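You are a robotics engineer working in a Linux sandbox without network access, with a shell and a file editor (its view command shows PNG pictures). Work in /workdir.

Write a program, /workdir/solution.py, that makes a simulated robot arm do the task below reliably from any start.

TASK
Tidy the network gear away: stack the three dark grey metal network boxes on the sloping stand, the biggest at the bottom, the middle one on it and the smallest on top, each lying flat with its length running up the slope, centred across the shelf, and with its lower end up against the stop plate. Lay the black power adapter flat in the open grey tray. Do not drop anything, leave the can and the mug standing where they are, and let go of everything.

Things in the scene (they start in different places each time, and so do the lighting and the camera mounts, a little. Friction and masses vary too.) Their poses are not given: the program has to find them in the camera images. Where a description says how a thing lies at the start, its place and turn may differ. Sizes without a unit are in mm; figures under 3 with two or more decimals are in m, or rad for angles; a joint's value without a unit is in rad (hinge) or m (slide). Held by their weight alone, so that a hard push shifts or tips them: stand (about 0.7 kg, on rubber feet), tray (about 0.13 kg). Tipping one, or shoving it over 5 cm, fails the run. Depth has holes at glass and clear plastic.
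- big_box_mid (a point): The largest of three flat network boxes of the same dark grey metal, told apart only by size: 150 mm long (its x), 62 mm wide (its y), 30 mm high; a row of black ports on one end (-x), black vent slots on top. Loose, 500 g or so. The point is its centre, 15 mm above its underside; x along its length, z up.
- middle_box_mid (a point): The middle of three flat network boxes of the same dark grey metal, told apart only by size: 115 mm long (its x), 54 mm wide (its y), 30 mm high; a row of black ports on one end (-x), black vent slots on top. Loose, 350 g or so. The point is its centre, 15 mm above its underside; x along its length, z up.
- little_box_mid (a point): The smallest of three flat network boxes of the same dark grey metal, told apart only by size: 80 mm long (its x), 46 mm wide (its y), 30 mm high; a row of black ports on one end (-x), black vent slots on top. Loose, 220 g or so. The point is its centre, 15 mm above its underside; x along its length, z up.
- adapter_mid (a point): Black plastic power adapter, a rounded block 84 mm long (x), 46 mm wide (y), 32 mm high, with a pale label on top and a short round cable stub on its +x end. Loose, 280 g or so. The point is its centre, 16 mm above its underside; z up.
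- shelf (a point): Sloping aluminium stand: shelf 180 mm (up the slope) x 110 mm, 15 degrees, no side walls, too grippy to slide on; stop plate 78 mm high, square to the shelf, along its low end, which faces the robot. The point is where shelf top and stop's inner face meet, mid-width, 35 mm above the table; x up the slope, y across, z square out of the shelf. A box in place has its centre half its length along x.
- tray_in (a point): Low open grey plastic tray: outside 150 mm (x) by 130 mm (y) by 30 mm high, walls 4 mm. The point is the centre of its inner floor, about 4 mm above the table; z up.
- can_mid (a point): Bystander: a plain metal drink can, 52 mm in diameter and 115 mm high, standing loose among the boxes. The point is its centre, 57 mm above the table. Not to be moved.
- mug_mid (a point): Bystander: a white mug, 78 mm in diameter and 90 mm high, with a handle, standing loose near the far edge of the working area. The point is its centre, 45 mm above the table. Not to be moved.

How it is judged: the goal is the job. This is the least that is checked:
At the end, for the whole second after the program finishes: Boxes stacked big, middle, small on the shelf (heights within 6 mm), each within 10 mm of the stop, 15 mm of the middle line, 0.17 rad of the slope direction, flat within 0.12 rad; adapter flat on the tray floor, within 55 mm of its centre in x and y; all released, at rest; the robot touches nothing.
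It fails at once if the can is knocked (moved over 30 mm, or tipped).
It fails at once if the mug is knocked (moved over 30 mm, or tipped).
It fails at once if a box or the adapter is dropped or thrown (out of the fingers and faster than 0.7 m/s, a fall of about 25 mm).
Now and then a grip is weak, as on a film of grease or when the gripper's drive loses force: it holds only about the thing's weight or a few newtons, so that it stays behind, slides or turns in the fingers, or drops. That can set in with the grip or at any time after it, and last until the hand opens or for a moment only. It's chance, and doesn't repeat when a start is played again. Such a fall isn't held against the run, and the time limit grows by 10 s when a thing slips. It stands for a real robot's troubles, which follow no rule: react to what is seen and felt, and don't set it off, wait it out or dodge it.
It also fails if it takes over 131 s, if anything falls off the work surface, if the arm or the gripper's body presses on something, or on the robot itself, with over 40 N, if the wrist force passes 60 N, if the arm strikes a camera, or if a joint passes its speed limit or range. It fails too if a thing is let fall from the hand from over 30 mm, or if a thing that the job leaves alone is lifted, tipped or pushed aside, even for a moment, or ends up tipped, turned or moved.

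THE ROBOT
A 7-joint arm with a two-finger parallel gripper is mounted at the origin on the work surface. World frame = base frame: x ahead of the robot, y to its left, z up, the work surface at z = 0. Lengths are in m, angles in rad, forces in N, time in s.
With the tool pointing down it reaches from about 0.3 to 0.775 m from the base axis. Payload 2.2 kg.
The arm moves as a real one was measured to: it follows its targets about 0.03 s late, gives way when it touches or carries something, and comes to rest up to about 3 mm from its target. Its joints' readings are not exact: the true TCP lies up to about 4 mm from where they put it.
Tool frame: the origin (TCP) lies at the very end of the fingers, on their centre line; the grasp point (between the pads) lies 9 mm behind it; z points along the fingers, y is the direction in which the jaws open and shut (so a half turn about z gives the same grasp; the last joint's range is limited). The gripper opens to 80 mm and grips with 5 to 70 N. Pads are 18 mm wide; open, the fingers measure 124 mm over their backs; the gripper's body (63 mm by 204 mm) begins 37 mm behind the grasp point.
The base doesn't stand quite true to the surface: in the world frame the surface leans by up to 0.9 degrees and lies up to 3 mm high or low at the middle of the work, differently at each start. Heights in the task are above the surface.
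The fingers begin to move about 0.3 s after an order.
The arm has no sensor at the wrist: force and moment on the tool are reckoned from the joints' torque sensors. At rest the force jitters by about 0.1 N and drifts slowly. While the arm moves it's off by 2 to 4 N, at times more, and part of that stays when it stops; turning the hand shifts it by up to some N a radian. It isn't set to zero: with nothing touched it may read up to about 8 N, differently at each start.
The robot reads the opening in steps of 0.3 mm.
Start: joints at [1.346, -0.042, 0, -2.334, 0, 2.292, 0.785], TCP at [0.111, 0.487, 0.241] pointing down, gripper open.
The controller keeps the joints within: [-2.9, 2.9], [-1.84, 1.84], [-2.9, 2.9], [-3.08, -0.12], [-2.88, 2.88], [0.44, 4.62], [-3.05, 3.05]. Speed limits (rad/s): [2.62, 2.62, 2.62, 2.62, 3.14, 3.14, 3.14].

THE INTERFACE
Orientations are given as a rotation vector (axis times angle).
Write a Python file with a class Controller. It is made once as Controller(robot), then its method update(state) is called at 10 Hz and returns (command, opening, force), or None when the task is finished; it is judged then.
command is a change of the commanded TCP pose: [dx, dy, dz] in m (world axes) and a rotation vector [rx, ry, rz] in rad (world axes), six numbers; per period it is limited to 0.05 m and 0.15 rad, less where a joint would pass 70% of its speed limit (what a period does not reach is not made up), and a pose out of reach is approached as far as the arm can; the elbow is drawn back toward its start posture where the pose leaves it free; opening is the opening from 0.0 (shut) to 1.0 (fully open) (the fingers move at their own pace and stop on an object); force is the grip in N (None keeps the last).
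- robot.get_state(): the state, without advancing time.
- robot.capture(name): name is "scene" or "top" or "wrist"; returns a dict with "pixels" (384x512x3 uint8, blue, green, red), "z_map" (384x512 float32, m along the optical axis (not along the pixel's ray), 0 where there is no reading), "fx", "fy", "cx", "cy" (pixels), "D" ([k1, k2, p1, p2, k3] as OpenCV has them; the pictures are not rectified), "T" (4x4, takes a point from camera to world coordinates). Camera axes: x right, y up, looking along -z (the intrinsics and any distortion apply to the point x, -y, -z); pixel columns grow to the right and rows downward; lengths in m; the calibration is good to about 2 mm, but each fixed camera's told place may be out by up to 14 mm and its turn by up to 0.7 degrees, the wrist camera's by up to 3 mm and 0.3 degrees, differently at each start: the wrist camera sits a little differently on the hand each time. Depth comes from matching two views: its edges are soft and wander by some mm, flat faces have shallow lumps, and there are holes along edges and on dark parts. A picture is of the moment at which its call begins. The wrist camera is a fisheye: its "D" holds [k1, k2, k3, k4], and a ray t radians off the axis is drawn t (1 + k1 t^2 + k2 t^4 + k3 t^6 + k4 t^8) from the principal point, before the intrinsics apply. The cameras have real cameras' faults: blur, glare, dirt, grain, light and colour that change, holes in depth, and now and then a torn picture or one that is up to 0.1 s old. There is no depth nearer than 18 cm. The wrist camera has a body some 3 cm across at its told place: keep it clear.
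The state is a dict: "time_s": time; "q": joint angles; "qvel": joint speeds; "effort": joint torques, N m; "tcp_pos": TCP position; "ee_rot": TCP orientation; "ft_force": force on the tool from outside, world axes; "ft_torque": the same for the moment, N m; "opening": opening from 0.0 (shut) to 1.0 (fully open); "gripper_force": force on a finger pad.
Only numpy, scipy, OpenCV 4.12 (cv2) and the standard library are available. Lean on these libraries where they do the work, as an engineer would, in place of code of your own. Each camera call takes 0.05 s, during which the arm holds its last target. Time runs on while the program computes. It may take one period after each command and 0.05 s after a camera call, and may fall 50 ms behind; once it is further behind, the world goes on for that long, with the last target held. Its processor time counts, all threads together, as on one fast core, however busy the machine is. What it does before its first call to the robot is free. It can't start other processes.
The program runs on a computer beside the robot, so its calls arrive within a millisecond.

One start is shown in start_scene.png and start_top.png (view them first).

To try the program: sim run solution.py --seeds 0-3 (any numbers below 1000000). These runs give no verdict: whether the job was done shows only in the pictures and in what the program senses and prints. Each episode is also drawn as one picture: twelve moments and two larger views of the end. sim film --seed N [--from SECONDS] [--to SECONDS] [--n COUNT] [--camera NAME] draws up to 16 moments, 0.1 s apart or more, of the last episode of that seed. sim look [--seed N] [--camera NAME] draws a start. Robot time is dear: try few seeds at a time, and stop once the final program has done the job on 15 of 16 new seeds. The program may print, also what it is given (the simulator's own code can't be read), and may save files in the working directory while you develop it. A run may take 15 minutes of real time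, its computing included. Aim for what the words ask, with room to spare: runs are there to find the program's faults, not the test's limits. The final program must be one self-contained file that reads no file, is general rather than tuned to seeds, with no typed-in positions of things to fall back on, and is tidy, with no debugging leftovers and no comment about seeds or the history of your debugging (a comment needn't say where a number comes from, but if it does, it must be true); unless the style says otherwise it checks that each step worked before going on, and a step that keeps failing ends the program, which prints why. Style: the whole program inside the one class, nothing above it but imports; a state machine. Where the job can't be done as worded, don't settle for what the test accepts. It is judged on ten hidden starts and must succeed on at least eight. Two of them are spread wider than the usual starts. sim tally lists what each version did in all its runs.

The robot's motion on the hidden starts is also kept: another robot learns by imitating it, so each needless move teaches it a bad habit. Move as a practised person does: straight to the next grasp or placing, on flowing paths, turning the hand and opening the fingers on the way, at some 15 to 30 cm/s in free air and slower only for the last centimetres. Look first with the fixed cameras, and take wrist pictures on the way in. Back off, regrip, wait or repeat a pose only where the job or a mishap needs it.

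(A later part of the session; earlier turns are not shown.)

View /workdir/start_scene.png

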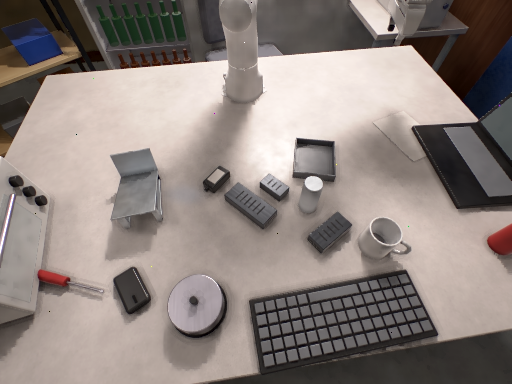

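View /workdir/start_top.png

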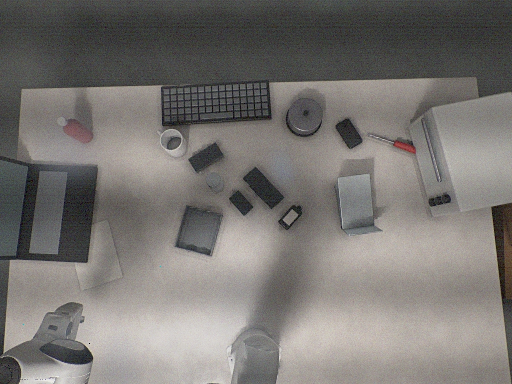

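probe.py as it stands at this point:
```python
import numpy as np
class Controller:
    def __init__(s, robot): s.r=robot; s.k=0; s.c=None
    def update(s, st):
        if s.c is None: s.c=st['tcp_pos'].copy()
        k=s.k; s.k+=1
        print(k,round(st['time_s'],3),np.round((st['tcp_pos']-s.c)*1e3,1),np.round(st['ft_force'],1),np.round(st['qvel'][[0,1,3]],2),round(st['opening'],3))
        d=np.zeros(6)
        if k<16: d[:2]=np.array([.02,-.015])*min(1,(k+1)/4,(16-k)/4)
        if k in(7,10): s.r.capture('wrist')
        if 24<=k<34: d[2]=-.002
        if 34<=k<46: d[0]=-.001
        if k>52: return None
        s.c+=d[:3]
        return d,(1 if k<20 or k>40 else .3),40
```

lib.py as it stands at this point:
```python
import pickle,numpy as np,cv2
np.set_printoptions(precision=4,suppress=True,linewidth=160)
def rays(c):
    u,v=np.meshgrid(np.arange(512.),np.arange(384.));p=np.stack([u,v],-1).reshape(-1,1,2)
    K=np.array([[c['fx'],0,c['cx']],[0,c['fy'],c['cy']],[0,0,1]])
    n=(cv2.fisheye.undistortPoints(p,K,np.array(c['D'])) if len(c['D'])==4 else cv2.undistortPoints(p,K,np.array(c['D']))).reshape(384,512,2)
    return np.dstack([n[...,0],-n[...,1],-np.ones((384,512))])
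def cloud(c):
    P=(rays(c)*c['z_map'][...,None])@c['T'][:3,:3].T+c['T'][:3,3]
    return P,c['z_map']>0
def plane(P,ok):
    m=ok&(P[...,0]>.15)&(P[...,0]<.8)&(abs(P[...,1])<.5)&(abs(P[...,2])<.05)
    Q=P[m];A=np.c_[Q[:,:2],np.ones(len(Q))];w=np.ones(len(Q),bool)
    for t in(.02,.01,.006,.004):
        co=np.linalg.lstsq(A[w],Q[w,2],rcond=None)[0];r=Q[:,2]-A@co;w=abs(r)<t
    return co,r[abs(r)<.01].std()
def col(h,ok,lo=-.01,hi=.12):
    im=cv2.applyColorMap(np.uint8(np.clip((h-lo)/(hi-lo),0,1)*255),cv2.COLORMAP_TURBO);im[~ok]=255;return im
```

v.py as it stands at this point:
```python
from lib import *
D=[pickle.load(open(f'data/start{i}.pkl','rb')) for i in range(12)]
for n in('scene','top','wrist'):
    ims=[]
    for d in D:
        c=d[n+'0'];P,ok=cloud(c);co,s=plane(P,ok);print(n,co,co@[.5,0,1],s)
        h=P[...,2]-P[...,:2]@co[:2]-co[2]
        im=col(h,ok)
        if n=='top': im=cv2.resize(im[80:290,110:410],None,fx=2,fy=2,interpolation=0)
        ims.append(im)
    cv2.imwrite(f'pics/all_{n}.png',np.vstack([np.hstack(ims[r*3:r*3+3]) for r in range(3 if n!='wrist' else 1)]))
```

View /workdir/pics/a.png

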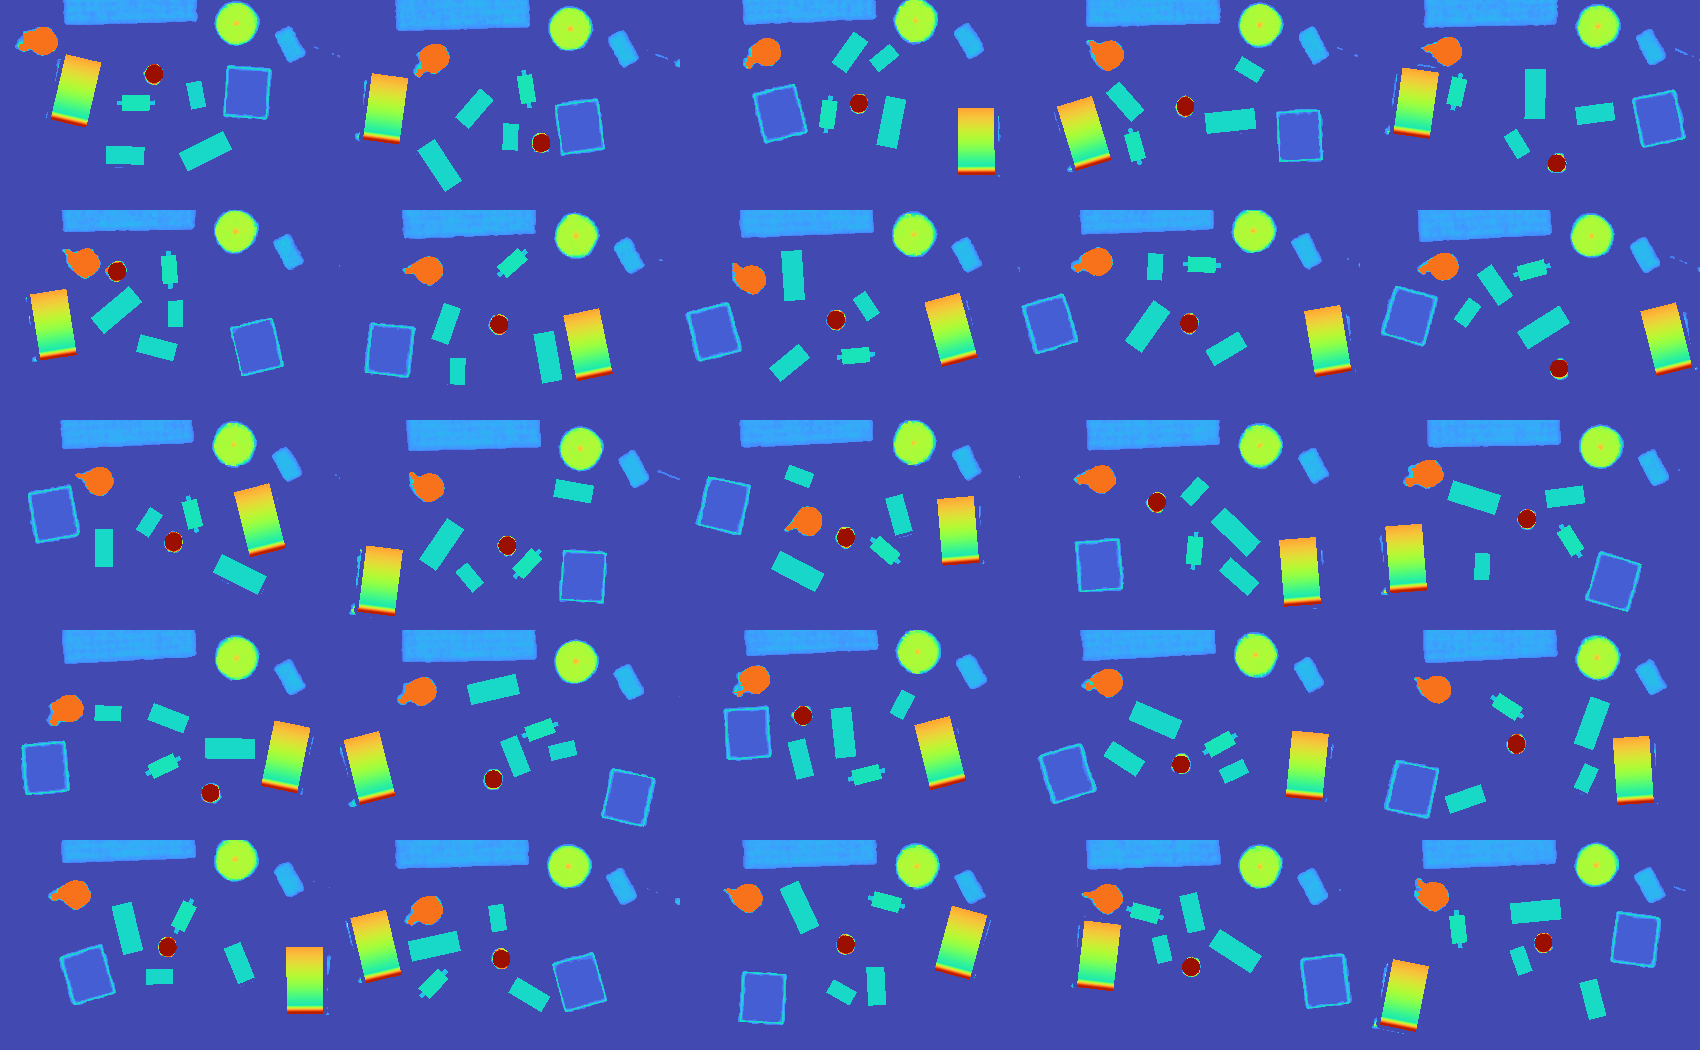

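```bash
cd /workdir; cat > probe.py <<'E'
import numpy as np,pickle
from scipy.spatial.transform import Rotation as R
class Controller:
    def __init__(s, robot): s.r=robot; s.g=None
    def run(s,st):
        cur=np.r_[st['tcp_pos'],R.from_rotvec(st['ee_rot']).as_euler('ZYX')];cur[5]%=2*np.pi;out=[]
        for g,n in(([.6,-.05,.46,-.2,0,np.pi],30),([.6,-.05,.46,1.37,0,np.pi],16),([.6,-.05,.46,2.94,0,np.pi],16),([.66,-.06,.5,1.37,0,np.pi+.6],22)):
            g=np.array(g);p=cur
            for k in range(1,n+3):
                u=min(1,k/n);q=cur+(g-cur)*(3*u*u-2*u**3)
                yield np.r_[q[:3]-p[:3],(R.from_euler('ZYX',q[3:])*R.from_euler('ZYX',p[3:]).inv()).as_rotvec()],1,40
                p=q
            cur=g;out.append((s.r.get_state(),s.r.capture('scene')))
        pickle.dump(out,open('/workdir/data/hand.pkl','wb'))
    def update(s, st):
        s.g=s.g or s.run(st)
        return next(s.g,None)
E
sim run probe.py --seeds 8
cat > v.py <<'E'
from lib import *
from scipy.spatial.transform import Rotation as R
o=pickle.load(open('data/hand.pkl','rb'));a=[];b=[]
for st,c in o:
    P,ok=cloud(c);Q=(P[ok]-st['tcp_pos'])@R.from_rotvec(st['ee_rot']).as_matrix()
    Q=Q[(abs(Q-[0,0,-.08])<[.125,.125,.095]).all(1)]
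    ii=[]
    for ax in(0,1):
        im=np.full((384,512,3),255,np.uint8);im[12::20]=220;im[:,16::20]=220;im[352]=0;im[:,256]=0
        for q in Q: cv2.circle(im,(int(256+q[ax]*2000),int(352+q[2]*2000)),1,(int(128+q[1-ax]*1000),0,int(128-q[1-ax]*1000)),-1)
        ii.append(im)
    a.append(np.vstack([c['pixels']]+ii))
cv2.imwrite('pics/a.png',np.hstack(a))
E
python3 v.py
```

View /workdir/pics/a.png

```text
seed 8: ran (10.7 s)
  peaks (forces smoothed over 0.04 s; joint_speed as a share of its limit): {'wrist_N': 2.07, 'joint_speed': 0.73}
seed 8 drawn, picture: /workdir/pics/film_44_8.png
1 run
```

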